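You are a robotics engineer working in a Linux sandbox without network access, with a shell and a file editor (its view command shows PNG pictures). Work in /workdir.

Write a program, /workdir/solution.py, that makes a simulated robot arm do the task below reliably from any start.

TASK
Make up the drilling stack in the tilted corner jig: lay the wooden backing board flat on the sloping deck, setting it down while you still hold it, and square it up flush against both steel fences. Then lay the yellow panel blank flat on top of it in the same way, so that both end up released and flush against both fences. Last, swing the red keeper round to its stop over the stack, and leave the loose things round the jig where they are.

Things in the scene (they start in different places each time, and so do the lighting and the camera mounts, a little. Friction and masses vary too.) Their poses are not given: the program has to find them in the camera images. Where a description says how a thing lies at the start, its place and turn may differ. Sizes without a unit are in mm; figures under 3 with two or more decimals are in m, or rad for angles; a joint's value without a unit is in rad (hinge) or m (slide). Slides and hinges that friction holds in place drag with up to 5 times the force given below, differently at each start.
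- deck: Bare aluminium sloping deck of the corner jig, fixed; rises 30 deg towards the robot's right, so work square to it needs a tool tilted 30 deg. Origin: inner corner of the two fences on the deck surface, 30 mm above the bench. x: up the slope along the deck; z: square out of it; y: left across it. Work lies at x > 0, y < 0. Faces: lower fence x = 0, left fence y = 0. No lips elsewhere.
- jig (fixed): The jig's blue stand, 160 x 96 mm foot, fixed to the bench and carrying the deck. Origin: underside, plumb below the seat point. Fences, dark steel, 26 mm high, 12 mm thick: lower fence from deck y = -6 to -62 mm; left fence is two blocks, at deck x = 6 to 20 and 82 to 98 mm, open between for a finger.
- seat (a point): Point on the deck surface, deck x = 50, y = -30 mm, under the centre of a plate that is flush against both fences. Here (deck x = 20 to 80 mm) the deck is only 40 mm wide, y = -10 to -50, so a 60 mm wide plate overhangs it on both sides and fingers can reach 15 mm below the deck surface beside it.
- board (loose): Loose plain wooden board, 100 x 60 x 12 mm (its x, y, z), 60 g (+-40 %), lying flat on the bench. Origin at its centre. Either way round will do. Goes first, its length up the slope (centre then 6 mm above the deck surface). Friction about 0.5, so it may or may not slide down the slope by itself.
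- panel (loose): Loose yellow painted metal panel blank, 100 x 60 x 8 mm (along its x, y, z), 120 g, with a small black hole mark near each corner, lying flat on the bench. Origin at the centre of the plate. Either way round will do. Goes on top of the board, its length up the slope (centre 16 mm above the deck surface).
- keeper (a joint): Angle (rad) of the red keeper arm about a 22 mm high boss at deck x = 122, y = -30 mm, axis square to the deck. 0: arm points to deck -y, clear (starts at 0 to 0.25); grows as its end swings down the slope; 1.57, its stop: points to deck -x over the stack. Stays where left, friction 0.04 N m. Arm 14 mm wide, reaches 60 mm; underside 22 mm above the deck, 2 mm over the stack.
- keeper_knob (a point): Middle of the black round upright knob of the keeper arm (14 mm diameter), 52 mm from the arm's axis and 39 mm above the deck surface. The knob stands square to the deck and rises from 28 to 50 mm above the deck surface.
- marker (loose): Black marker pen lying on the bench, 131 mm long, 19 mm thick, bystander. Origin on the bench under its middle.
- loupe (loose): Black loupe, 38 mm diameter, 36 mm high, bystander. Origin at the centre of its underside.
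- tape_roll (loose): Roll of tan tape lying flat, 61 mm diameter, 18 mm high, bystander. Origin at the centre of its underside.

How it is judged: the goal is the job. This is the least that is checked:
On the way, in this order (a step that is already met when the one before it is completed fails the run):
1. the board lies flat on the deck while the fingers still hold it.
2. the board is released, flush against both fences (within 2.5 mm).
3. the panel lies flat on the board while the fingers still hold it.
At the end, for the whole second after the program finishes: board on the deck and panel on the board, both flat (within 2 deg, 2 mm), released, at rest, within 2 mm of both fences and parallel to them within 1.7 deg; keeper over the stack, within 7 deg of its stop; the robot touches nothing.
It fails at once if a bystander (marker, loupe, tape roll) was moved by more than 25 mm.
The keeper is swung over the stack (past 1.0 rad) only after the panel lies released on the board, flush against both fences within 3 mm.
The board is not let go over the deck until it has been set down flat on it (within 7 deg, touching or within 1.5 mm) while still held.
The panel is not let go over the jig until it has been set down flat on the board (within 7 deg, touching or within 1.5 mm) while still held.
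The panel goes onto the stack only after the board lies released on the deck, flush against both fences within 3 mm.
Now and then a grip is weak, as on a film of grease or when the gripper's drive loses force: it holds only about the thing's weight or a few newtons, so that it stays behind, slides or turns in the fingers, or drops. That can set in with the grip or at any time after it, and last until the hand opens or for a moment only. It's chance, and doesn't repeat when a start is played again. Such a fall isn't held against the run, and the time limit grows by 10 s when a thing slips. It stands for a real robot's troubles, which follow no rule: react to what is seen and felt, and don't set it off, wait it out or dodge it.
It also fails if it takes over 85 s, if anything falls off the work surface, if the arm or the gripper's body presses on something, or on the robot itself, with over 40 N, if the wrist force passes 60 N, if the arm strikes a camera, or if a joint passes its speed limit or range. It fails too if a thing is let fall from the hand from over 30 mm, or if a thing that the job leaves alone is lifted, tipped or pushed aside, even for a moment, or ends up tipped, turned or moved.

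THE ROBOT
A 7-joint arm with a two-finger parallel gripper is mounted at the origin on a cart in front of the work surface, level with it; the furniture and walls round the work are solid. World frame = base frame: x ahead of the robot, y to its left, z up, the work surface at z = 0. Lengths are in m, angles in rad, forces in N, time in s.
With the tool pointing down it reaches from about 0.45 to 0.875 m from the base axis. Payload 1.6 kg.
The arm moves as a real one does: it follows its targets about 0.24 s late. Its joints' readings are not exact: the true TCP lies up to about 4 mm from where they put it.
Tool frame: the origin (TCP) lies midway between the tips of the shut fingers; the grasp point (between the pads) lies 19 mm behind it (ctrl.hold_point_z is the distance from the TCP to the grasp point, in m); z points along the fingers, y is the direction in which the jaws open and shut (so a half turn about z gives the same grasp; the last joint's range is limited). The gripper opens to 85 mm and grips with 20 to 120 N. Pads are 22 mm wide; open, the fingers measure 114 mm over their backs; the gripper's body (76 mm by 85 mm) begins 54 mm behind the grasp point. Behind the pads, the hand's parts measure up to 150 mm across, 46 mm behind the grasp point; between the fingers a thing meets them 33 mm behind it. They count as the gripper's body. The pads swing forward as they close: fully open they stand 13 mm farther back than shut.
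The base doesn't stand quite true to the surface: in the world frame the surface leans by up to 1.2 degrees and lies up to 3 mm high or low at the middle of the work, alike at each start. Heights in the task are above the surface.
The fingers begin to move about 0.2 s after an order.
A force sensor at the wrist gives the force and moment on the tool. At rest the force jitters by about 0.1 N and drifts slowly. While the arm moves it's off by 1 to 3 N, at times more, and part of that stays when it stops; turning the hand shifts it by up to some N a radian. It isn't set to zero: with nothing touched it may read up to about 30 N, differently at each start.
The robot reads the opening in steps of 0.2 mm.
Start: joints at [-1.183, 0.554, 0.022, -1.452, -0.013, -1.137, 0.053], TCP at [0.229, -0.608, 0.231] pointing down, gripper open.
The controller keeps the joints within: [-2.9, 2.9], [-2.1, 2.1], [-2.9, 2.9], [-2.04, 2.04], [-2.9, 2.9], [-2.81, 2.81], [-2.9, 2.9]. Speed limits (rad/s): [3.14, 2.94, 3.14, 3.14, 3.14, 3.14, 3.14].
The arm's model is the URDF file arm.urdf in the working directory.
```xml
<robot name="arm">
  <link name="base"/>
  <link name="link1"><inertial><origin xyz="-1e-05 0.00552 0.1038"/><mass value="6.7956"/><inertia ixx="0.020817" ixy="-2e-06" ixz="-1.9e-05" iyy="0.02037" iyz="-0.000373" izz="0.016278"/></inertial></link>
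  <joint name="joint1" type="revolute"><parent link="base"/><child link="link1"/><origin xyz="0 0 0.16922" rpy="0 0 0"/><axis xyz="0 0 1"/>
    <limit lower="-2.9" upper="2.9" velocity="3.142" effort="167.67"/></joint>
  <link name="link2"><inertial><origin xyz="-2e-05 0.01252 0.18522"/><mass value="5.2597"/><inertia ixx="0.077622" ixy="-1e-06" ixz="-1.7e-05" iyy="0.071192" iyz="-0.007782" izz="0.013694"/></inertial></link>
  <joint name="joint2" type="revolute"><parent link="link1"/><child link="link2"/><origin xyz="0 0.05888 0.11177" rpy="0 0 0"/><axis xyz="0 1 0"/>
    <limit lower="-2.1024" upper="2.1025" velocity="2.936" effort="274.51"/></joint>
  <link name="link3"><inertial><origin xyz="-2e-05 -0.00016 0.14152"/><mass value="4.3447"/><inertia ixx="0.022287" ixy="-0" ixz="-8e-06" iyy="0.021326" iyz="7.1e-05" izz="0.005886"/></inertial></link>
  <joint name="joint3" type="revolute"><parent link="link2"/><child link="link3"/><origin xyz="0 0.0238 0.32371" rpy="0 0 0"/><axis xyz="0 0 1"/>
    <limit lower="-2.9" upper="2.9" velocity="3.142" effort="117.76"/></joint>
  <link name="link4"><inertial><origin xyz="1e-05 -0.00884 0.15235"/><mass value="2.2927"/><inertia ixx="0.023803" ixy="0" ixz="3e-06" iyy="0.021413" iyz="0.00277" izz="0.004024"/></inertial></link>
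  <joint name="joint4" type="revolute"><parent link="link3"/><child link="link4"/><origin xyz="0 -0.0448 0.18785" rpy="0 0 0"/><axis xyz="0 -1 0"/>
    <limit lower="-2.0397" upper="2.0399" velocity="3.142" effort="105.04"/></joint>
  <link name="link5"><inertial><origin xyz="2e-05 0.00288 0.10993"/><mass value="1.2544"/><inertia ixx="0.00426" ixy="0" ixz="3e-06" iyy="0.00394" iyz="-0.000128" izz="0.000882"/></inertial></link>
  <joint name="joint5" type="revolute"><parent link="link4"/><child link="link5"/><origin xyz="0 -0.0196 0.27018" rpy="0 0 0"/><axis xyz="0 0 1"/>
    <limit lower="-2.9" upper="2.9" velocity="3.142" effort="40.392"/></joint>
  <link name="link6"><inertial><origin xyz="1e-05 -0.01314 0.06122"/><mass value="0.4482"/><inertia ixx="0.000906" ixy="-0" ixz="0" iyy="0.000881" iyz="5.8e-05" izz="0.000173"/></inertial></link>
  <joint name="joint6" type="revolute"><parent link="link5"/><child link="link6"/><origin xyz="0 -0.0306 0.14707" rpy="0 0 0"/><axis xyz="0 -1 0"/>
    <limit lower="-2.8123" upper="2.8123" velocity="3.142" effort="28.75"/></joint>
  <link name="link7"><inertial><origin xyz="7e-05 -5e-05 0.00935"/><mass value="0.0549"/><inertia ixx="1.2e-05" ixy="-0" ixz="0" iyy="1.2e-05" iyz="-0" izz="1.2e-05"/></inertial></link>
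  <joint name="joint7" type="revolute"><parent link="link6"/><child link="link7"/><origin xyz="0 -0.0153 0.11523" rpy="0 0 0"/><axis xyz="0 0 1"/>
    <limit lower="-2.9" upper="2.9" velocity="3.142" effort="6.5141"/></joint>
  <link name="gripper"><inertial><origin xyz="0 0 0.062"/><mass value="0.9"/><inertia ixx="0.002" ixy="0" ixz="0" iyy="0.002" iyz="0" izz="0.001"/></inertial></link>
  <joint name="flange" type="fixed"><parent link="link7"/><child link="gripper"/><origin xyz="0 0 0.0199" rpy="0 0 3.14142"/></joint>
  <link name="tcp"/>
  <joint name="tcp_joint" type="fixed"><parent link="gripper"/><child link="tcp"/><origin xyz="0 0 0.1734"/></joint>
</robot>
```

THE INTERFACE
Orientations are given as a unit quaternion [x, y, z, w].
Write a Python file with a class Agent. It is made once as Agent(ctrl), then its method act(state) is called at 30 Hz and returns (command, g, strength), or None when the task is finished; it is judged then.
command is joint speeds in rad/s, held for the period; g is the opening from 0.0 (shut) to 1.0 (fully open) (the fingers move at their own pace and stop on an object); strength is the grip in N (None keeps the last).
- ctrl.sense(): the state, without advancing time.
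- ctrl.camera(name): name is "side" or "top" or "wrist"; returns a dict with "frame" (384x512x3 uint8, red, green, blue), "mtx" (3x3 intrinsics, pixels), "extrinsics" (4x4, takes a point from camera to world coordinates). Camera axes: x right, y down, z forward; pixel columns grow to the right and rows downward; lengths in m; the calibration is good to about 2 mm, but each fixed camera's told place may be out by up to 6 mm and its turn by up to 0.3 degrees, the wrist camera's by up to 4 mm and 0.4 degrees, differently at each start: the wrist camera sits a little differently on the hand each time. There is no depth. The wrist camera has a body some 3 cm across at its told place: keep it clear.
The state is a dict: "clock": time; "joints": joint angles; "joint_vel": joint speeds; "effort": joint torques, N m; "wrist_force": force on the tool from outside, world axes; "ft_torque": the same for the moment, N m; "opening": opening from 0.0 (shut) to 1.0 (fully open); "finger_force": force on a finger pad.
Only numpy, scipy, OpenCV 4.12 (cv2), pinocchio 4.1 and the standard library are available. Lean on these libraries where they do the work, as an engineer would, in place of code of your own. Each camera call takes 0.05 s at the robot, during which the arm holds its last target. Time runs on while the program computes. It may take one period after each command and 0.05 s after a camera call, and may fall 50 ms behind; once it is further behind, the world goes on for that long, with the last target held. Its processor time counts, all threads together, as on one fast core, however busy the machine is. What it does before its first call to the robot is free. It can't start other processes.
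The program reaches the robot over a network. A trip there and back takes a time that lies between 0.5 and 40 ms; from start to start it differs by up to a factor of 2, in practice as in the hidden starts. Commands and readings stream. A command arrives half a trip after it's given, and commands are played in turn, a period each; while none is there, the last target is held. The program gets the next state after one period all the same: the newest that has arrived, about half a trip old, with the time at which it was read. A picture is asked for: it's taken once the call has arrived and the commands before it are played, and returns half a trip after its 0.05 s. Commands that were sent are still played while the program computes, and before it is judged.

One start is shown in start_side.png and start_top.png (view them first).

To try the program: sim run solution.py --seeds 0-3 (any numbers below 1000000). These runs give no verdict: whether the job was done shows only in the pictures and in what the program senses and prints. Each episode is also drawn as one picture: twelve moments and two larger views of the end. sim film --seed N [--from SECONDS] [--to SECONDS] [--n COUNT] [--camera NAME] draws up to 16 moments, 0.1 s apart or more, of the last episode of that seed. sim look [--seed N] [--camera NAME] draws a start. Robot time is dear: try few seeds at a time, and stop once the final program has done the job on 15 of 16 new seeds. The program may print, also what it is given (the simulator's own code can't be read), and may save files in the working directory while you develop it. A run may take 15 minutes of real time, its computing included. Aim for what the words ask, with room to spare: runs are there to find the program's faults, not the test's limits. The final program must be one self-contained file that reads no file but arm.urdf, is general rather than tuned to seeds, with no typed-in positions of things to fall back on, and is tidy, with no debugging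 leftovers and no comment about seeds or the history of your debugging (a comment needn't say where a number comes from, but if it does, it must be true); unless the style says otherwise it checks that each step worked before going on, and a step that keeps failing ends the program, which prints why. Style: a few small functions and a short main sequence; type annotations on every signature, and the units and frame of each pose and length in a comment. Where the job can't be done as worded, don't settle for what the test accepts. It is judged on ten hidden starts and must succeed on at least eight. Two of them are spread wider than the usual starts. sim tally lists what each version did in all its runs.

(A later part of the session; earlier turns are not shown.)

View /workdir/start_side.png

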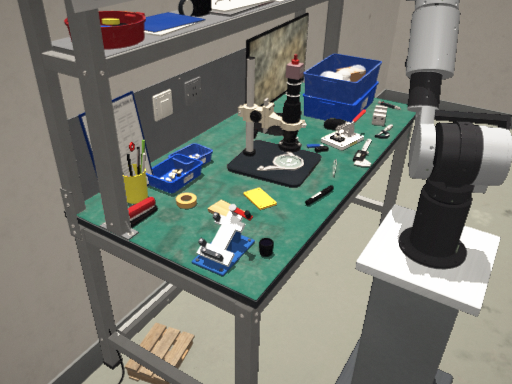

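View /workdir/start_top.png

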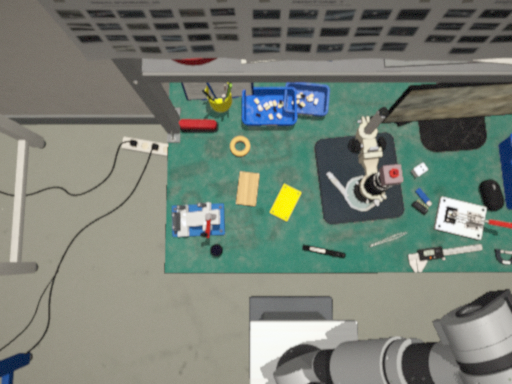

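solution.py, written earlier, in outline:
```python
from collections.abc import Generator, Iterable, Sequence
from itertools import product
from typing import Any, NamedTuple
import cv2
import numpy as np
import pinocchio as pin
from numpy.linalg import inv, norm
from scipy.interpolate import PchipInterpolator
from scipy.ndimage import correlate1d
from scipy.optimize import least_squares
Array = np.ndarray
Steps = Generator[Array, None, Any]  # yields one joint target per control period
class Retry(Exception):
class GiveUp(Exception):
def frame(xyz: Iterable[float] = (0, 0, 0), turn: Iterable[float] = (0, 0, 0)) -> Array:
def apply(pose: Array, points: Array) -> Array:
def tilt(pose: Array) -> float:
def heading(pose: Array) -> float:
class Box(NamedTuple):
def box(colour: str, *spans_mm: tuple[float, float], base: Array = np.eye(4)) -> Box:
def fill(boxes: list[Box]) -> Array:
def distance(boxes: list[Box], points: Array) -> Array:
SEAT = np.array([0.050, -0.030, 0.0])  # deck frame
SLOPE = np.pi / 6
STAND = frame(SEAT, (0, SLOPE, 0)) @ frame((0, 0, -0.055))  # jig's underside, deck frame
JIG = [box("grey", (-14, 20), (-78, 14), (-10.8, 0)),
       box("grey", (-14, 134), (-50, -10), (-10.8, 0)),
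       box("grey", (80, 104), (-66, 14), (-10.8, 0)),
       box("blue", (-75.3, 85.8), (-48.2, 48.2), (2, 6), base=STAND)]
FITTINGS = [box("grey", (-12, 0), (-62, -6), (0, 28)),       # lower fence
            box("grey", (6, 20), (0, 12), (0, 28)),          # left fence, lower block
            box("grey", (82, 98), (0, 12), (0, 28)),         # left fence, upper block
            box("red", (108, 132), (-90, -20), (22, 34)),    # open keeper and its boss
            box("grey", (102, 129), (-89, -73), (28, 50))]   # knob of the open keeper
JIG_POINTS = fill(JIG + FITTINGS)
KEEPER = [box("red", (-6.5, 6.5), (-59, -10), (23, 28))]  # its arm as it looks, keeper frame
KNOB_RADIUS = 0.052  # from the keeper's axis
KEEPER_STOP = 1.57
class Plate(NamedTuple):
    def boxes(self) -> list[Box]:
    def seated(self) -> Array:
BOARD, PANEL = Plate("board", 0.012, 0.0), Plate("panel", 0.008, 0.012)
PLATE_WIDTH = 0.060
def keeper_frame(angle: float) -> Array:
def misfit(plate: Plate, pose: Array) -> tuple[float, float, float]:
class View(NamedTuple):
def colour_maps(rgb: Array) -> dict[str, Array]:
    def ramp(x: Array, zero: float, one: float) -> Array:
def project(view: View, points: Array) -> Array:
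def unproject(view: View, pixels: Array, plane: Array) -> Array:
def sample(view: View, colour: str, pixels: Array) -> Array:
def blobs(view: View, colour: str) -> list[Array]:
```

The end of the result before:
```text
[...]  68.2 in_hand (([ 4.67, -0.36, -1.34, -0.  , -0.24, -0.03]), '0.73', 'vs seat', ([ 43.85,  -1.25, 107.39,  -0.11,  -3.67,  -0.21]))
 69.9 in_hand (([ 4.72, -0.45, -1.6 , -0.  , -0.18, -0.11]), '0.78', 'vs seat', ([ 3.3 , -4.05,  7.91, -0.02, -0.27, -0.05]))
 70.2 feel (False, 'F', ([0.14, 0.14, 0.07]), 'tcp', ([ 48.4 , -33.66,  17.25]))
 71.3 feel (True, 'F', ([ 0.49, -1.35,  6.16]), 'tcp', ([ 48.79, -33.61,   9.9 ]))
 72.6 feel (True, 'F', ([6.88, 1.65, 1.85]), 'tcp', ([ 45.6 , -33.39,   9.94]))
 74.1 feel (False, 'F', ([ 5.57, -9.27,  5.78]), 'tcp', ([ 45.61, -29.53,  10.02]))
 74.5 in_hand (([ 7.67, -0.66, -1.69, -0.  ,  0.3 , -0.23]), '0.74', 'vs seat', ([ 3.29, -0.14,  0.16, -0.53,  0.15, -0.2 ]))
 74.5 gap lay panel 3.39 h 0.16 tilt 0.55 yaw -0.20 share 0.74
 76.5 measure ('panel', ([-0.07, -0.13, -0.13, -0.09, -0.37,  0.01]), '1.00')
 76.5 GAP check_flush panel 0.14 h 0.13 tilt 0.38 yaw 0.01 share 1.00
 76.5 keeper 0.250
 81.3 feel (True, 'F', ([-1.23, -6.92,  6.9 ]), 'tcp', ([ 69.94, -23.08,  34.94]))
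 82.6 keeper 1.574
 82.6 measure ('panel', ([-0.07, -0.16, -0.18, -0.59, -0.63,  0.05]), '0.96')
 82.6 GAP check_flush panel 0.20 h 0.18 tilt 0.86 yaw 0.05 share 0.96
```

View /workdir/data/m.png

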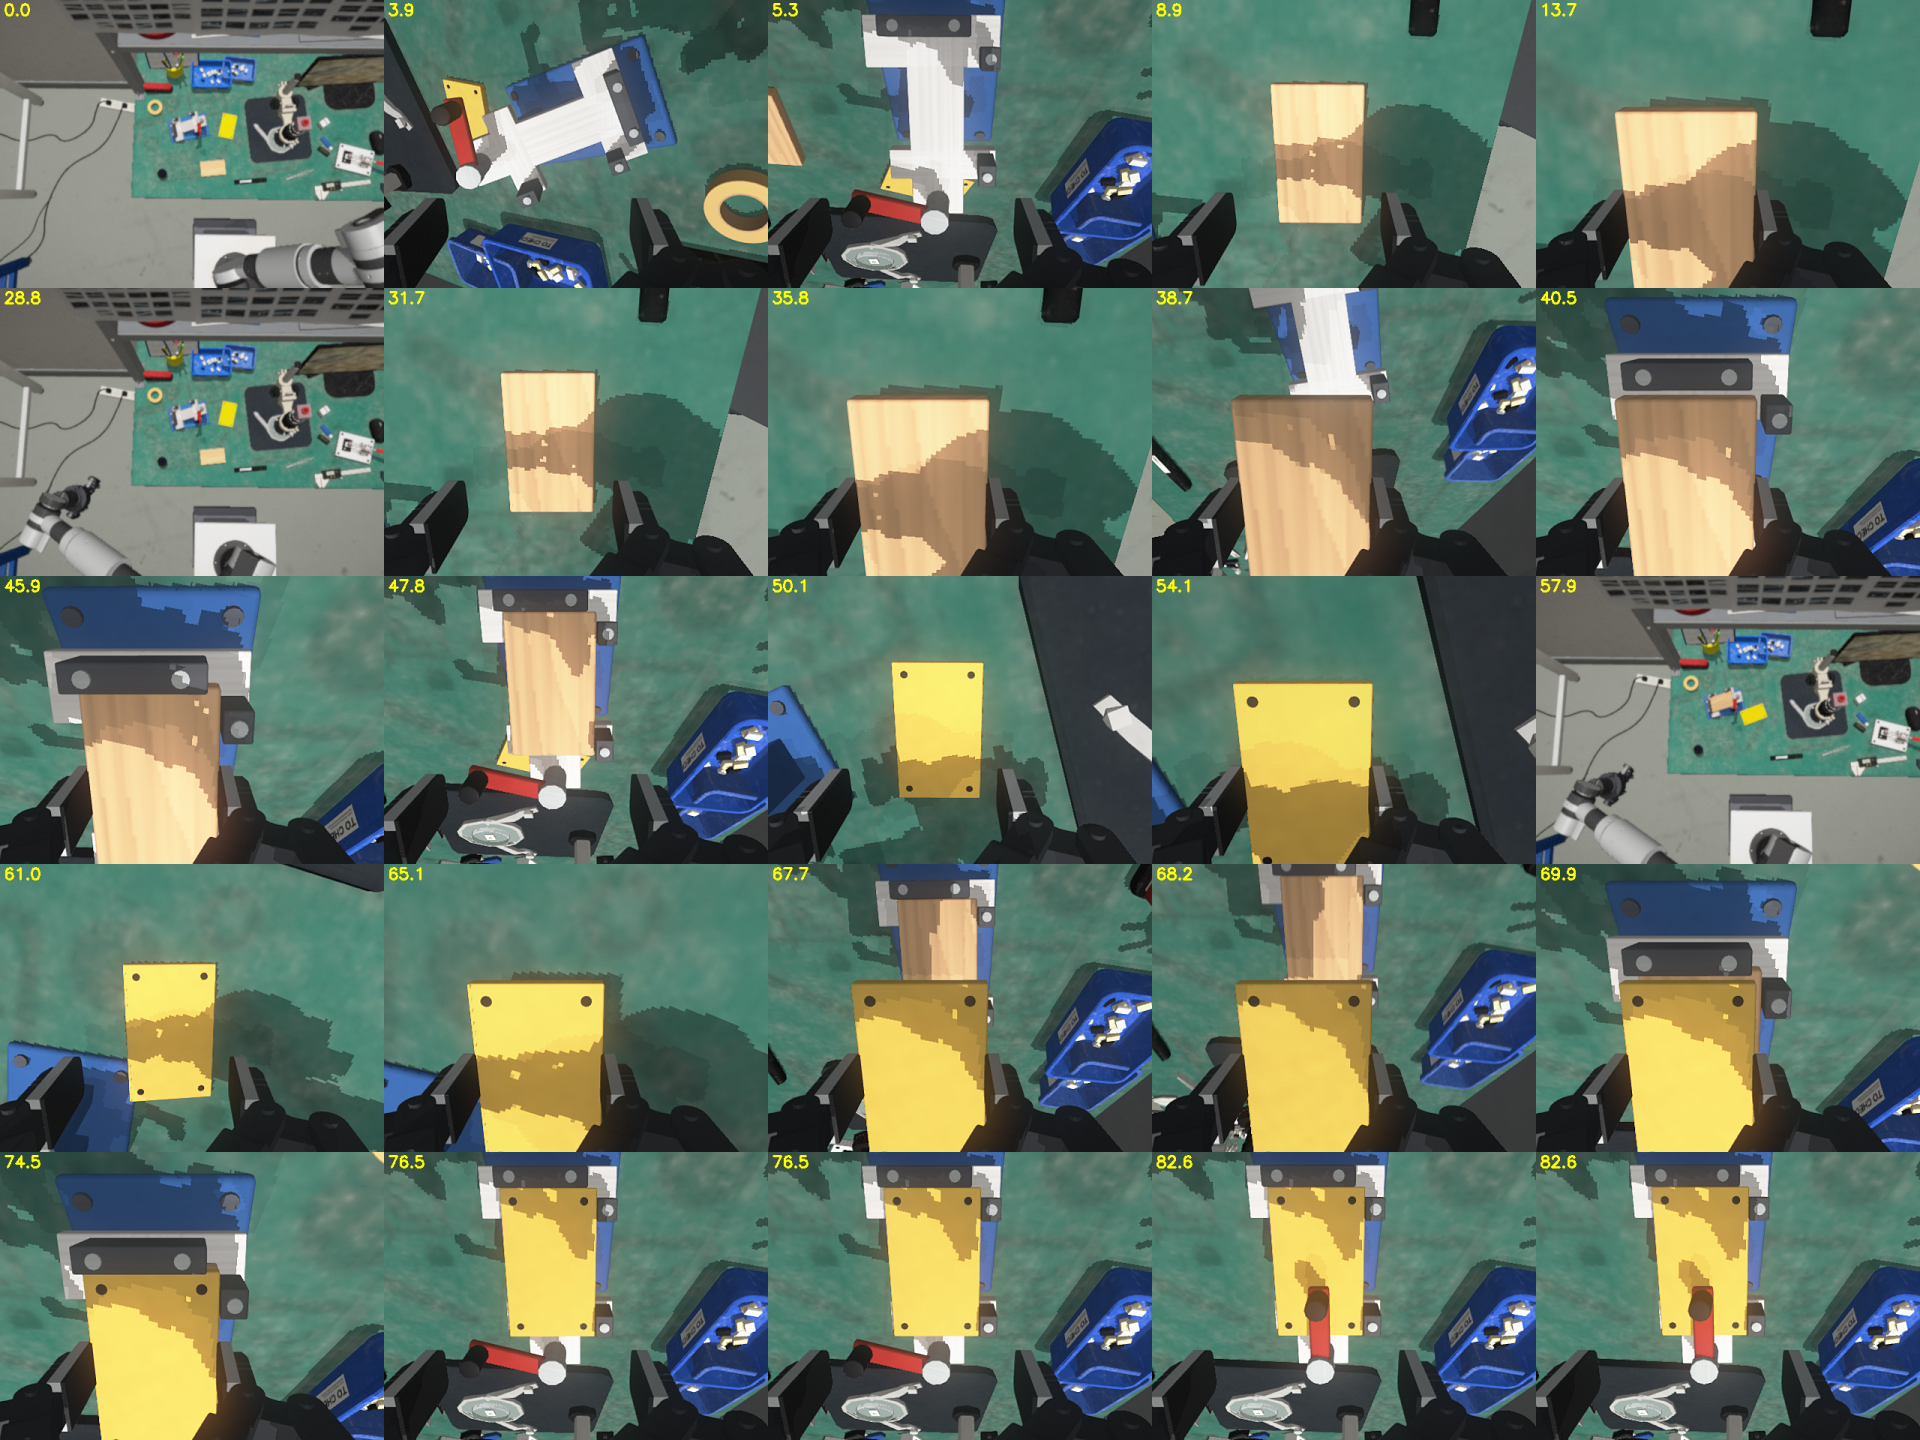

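```bash
cd /workdir; python3 - <<'E'
import pickle,cv2,numpy as np
from solution import *
L=pickle.load(open('data/r_575_195.pkl','rb'))
ims=[]
for i in(3,4,9,11):
    c=L['pics'][i];m=colour_maps(c['frame']);ims.append(np.vstack([c['frame'][:,:,::-1],cv2.cvtColor(np.uint8(m['board']*255),8)]))
cv2.imwrite('data/m.png',np.hstack(ims))
f=L['pics'][4]['frame']
for v in(170,220,300):
    print(v,f[v,100:132:3].tolist());print(v,f[v,284:312:3].tolist())
print(f[136:156:2,200].tolist());f=L['pics'][9]['frame'];print(f[136:156:2,200].tolist());print(f[330,280:310:3].tolist())
E
```

View /workdir/data/m.png

```text
170 [[105, 125, 109], [107, 126, 110], [118, 131, 111], [250, 230, 174], [249, 227, 173], [249, 222, 167], [247, 218, 160], [245, 211, 156], [249, 220, 164], [250, 224, 168], [250, 225, 170]]
170 [[250, 232, 178], [249, 233, 177], [250, 231, 176], [233, 186, 138], [80, 95, 79], [84, 97, 80], [80, 94, 79], [80, 95, 79], [77, 93, 80], [76, 93, 80]]
220 [[105, 139, 120], [110, 140, 121], [114, 141, 123], [120, 144, 126], [188, 167, 132], [250, 232, 177], [250, 227, 172], [250, 222, 167], [247, 216, 161], [247, 214, 158], [250, 221, 166]]
220 [[189, 149, 110], [196, 154, 115], [185, 145, 108], [122, 99, 75], [77, 93, 79], [74, 92, 79], [72, 90, 78], [71, 91, 78], [68, 89, 77], [68, 91, 78]]
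300 [[26, 24, 21], [26, 24, 22], [27, 24, 22], [29, 26, 23], [32, 28, 25], [33, 29, 25], [37, 33, 29], [16, 17, 16], [164, 130, 97], [160, 126, 93], [157, 125, 92]]
300 [[160, 126, 94], [158, 125, 93], [65, 53, 41], [45, 38, 30], [45, 38, 32], [43, 36, 30], [63, 60, 58], [85, 84, 83], [83, 84, 82], [85, 86, 84]]
[[91, 101, 86], [91, 96, 80], [92, 95, 79], [105, 96, 78], [124, 98, 74], [125, 97, 74], [153, 120, 90], [245, 205, 153], [250, 223, 167], [250, 233, 178]]
[[93, 90, 89], [169, 165, 161], [166, 164, 159], [135, 123, 115], [101, 80, 60], [103, 82, 61], [116, 92, 71], [145, 114, 86], [160, 126, 95], [168, 134, 100]]
[[252, 226, 171], [251, 224, 169], [250, 222, 165], [246, 199, 147], [74, 51, 39], [74, 52, 39], [79, 61, 53], [69, 50, 41], [66, 47, 40], [64, 47, 39]]
```

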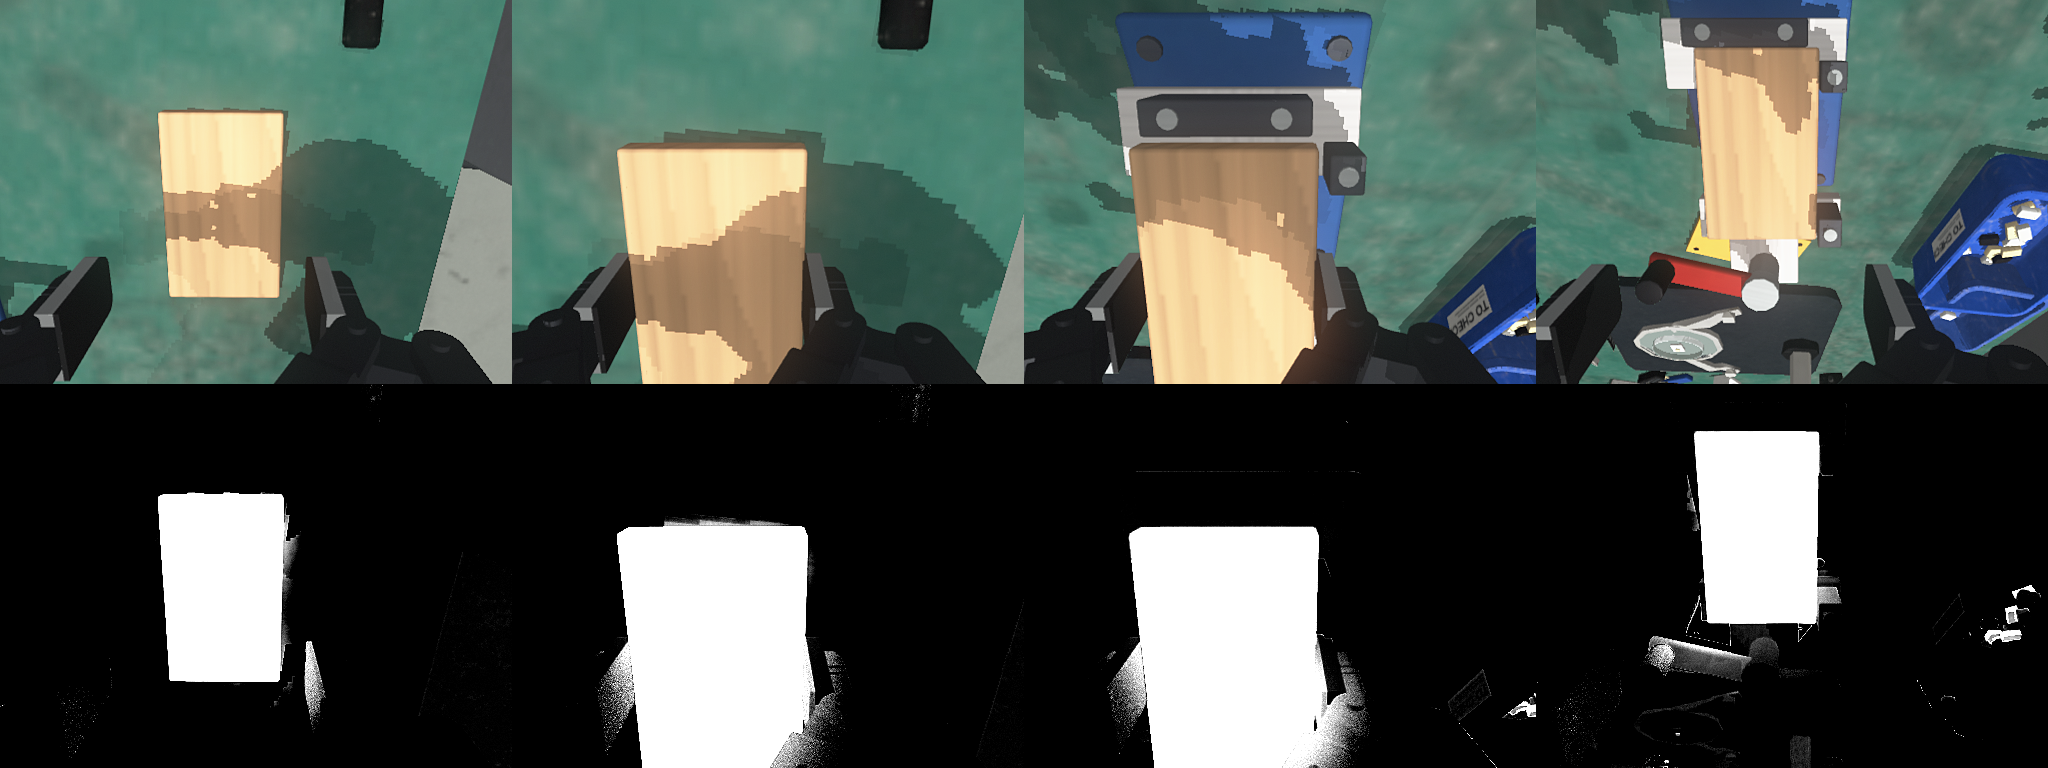

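```bash
cd /workdir; cat > dev/t3.py <<'E'
import sys,glob,pickle,re;sys.path.insert(0,'.')
import solution as S
from solution import *
np.set_printoptions(precision=2,suppress=True,linewidth=190)
def show(T):return np.r_[T[:3,3]*1e3,np.degrees(pin.log3(T[:3,:3]))]
ramp=lambda x,a,b:np.clip((x-a)/(b-a),0,1)
def variant(rgb,k):
    m=colour_maps(rgb);r,g,b=cv2.split(rgb.astype(np.float32));t=r+g+b+1
    if k:
        gate=np.minimum(ramp(r,*k[0]),ramp((r-b)/t,*k[1]))
        for n in('board','panel'):m[n]=np.minimum(m[n],gate)
    return m
items=[]
for f in sorted(glob.glob('data/r_*.pkl')):
    L=pickle.load(open(f,'rb'));P=L['pics']
    if len(P)<6:continue
    j=min(L['log'],key=lambda l:abs(l['clock']-P[3]['t']));mount=inv(tool_pose(j['joints']))@P[3]['extrinsics']
    pl=BOARD
    for e in L['ev']:
        t=float(e[:5]);c=min(P,key=lambda c:abs(c['t']-t))
        if 'measure' in e:
            pl=BOARD if 'board' in e else PANEL
            seat=[x for x in (L['deck']@pl.seated,) if norm(x[:3,3]-c['extrinsics'][:3,3])<.26 and c['extrinsics'][2,2]>-.8]
            items.append((f,t,pl,c,c['extrinsics']@c['err'],seat[0] if seat else None,L['deck']))
        if 'in_hand' in e:items.append((f,t,pl,c,mount@c['err'],'hand',None))
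for k in(None,((50,90),(.04,.09)),((60,100),(.04,.09)),((60,100),(.02,.07)),((70,100),(.05,.1))):
    R={}
    for f,t,pl,c,pose,kind,deck in items:
        v=View(variant(c['frame'],k),c['mtx'],pose)
        if isinstance(kind,str):
            slid=np.array([inv(GRIP)@frame((x,0,0)) for x in np.arange(-.03,.031,.002)])
            T,s=fit(v,pl.boxes,slid[contrast(v,pl.boxes,slid).argmax()],(0.02,0.004,0.01,0.001,0.2,0.01));R.setdefault(pl.name+' hand',[]).append((s,abs(show(GRIP@T)[4])))
        else:
            g=kind if kind is not None else spot_plate(v,pl,deck@STAND)[0];T,s=fit(v,pl.boxes,g);R.setdefault(pl.name+(' seat' if kind is not None else ' bench'),[]).append((s,np.degrees(tilt(inv(g)@T))))
    print(k)
    for n,a in R.items():a=np.array(a);print('  ',n,len(a),'share',np.sort(a[:,0])[:3],'%.2f'%a[:,0].mean(),'tilt',np.sort(a[:,1])[-5:],'%.2f'%np.median(a[:,1]))
E
OMP_NUM_THREADS=1 python3 dev/t3.py
```

```text
None
   board bench 14 share [0.87 0.94 0.99] 0.98 tilt [0.65 0.73 0.84 0.84 1.62] 0.53
   board hand 50 share [0.49 0.52 0.63] 0.82 tilt [1.97 2.44 2.65 5.31 6.1 ] 0.53
   board seat 12 share [0.92 0.93 0.93] 0.97 tilt [0.78 0.94 1.26 1.42 3.04] 0.75
   panel bench 13 share [0.92 1.   1.  ] 0.99 tilt [0.86 1.02 1.28 1.34 8.21] 0.68
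   panel hand 48 share [0.66 0.68 0.7 ] 0.80 tilt [0.86 0.87 1.32 1.33 1.38] 0.46
   panel seat 19 share [0.95 0.95 0.96] 0.98 tilt [1.11 1.15 1.26 1.4  2.17] 0.71
((50, 90), (0.04, 0.09))
   board bench 14 share [0.97 1.   1.  ] 1.00 tilt [0.6  0.71 0.72 0.95 2.13] 0.53
   board hand 50 share [0.7  0.81 0.81] 0.87 tilt [1.23 1.97 2.11 2.33 2.39] 0.43
   board seat 12 share [0.93 0.93 0.96] 0.98 tilt [0.74 0.85 1.   1.4  3.  ] 0.67
   panel bench 13 share [0.92 1.   1.  ] 0.99 tilt [0.75 1.1  1.28 1.34 8.21] 0.68
   panel hand 48 share [0.66 0.69 0.71] 0.81 tilt [0.94 1.21 1.38 1.48 1.61] 0.46
   panel seat 19 share [0.95 0.95 0.96] 0.98 tilt [1.11 1.13 1.26 1.4  2.17] 0.69
((60, 100), (0.04, 0.09))
   board bench 14 share [0.98 0.99 1.  ] 1.00 tilt [0.55 0.69 0.85 1.06 1.99] 0.52
   board hand 50 share [0.75 0.78 0.79] 0.86 tilt [1.3  2.03 2.04 2.04 2.06] 0.44
   board seat 12 share [0.93 0.93 0.97] 0.98 tilt [0.82 0.84 1.03 1.25 3.  ] 0.73
   panel bench 13 share [0.92 1.   1.  ] 0.99 tilt [0.82 1.09 1.28 1.4  8.21] 0.70
   panel hand 48 share [0.66 0.67 0.7 ] 0.80 tilt [0.92 1.25 1.3  1.59 1.72] 0.51
   panel seat 19 share [0.95 0.95 0.96] 0.98 tilt [1.08 1.14 1.27 1.36 2.17] 0.69
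((60, 100), (0.02, 0.07))
   board bench 14 share [0.96 0.99 0.99] 1.00 tilt [0.64 0.66 0.67 0.81 1.72] 0.59
   board hand 50 share [0.74 0.78 0.79] 0.86 tilt [1.35 1.88 1.88 1.92 2.05] 0.46
   board seat 12 share [0.94 0.97 0.97] 0.99 tilt [0.84 0.87 0.89 1.28 3.05] 0.69
   panel bench 13 share [0.92 1.   1.  ] 0.99 tilt [0.82 1.09 1.28 1.4  8.21] 0.70
   panel hand 48 share [0.66 0.67 0.7 ] 0.80 tilt [0.92 1.25 1.3  1.59 1.72] 0.51
   panel seat 19 share [0.95 0.95 0.96] 0.98 tilt [1.08 1.14 1.27 1.36 2.17] 0.69
((70, 100), (0.05, 0.1))
   board bench 14 share [0.95 0.99 0.99] 1.00 tilt [0.68 0.7  0.86 1.11 1.83] 0.57
   board hand 50 share [0.7  0.75 0.76] 0.86 tilt [1.29 1.94 1.95 1.97 2.  ] 0.46
   board seat 12 share [0.92 0.95 0.97] 0.98 tilt [0.97 1.   1.02 1.23 2.93] 0.75
   panel bench 13 share [0.92 1.   1.  ] 0.99 tilt [0.75 1.05 1.28 1.4  8.21] 0.66
   panel hand 48 share [0.66 0.68 0.7 ] 0.80 tilt [0.99 1.17 1.33 1.74 1.77] 0.44
   panel seat 19 share [0.95 0.95 0.96] 0.98 tilt [1.14 1.15 1.34 1.36 2.17] 0.69
```

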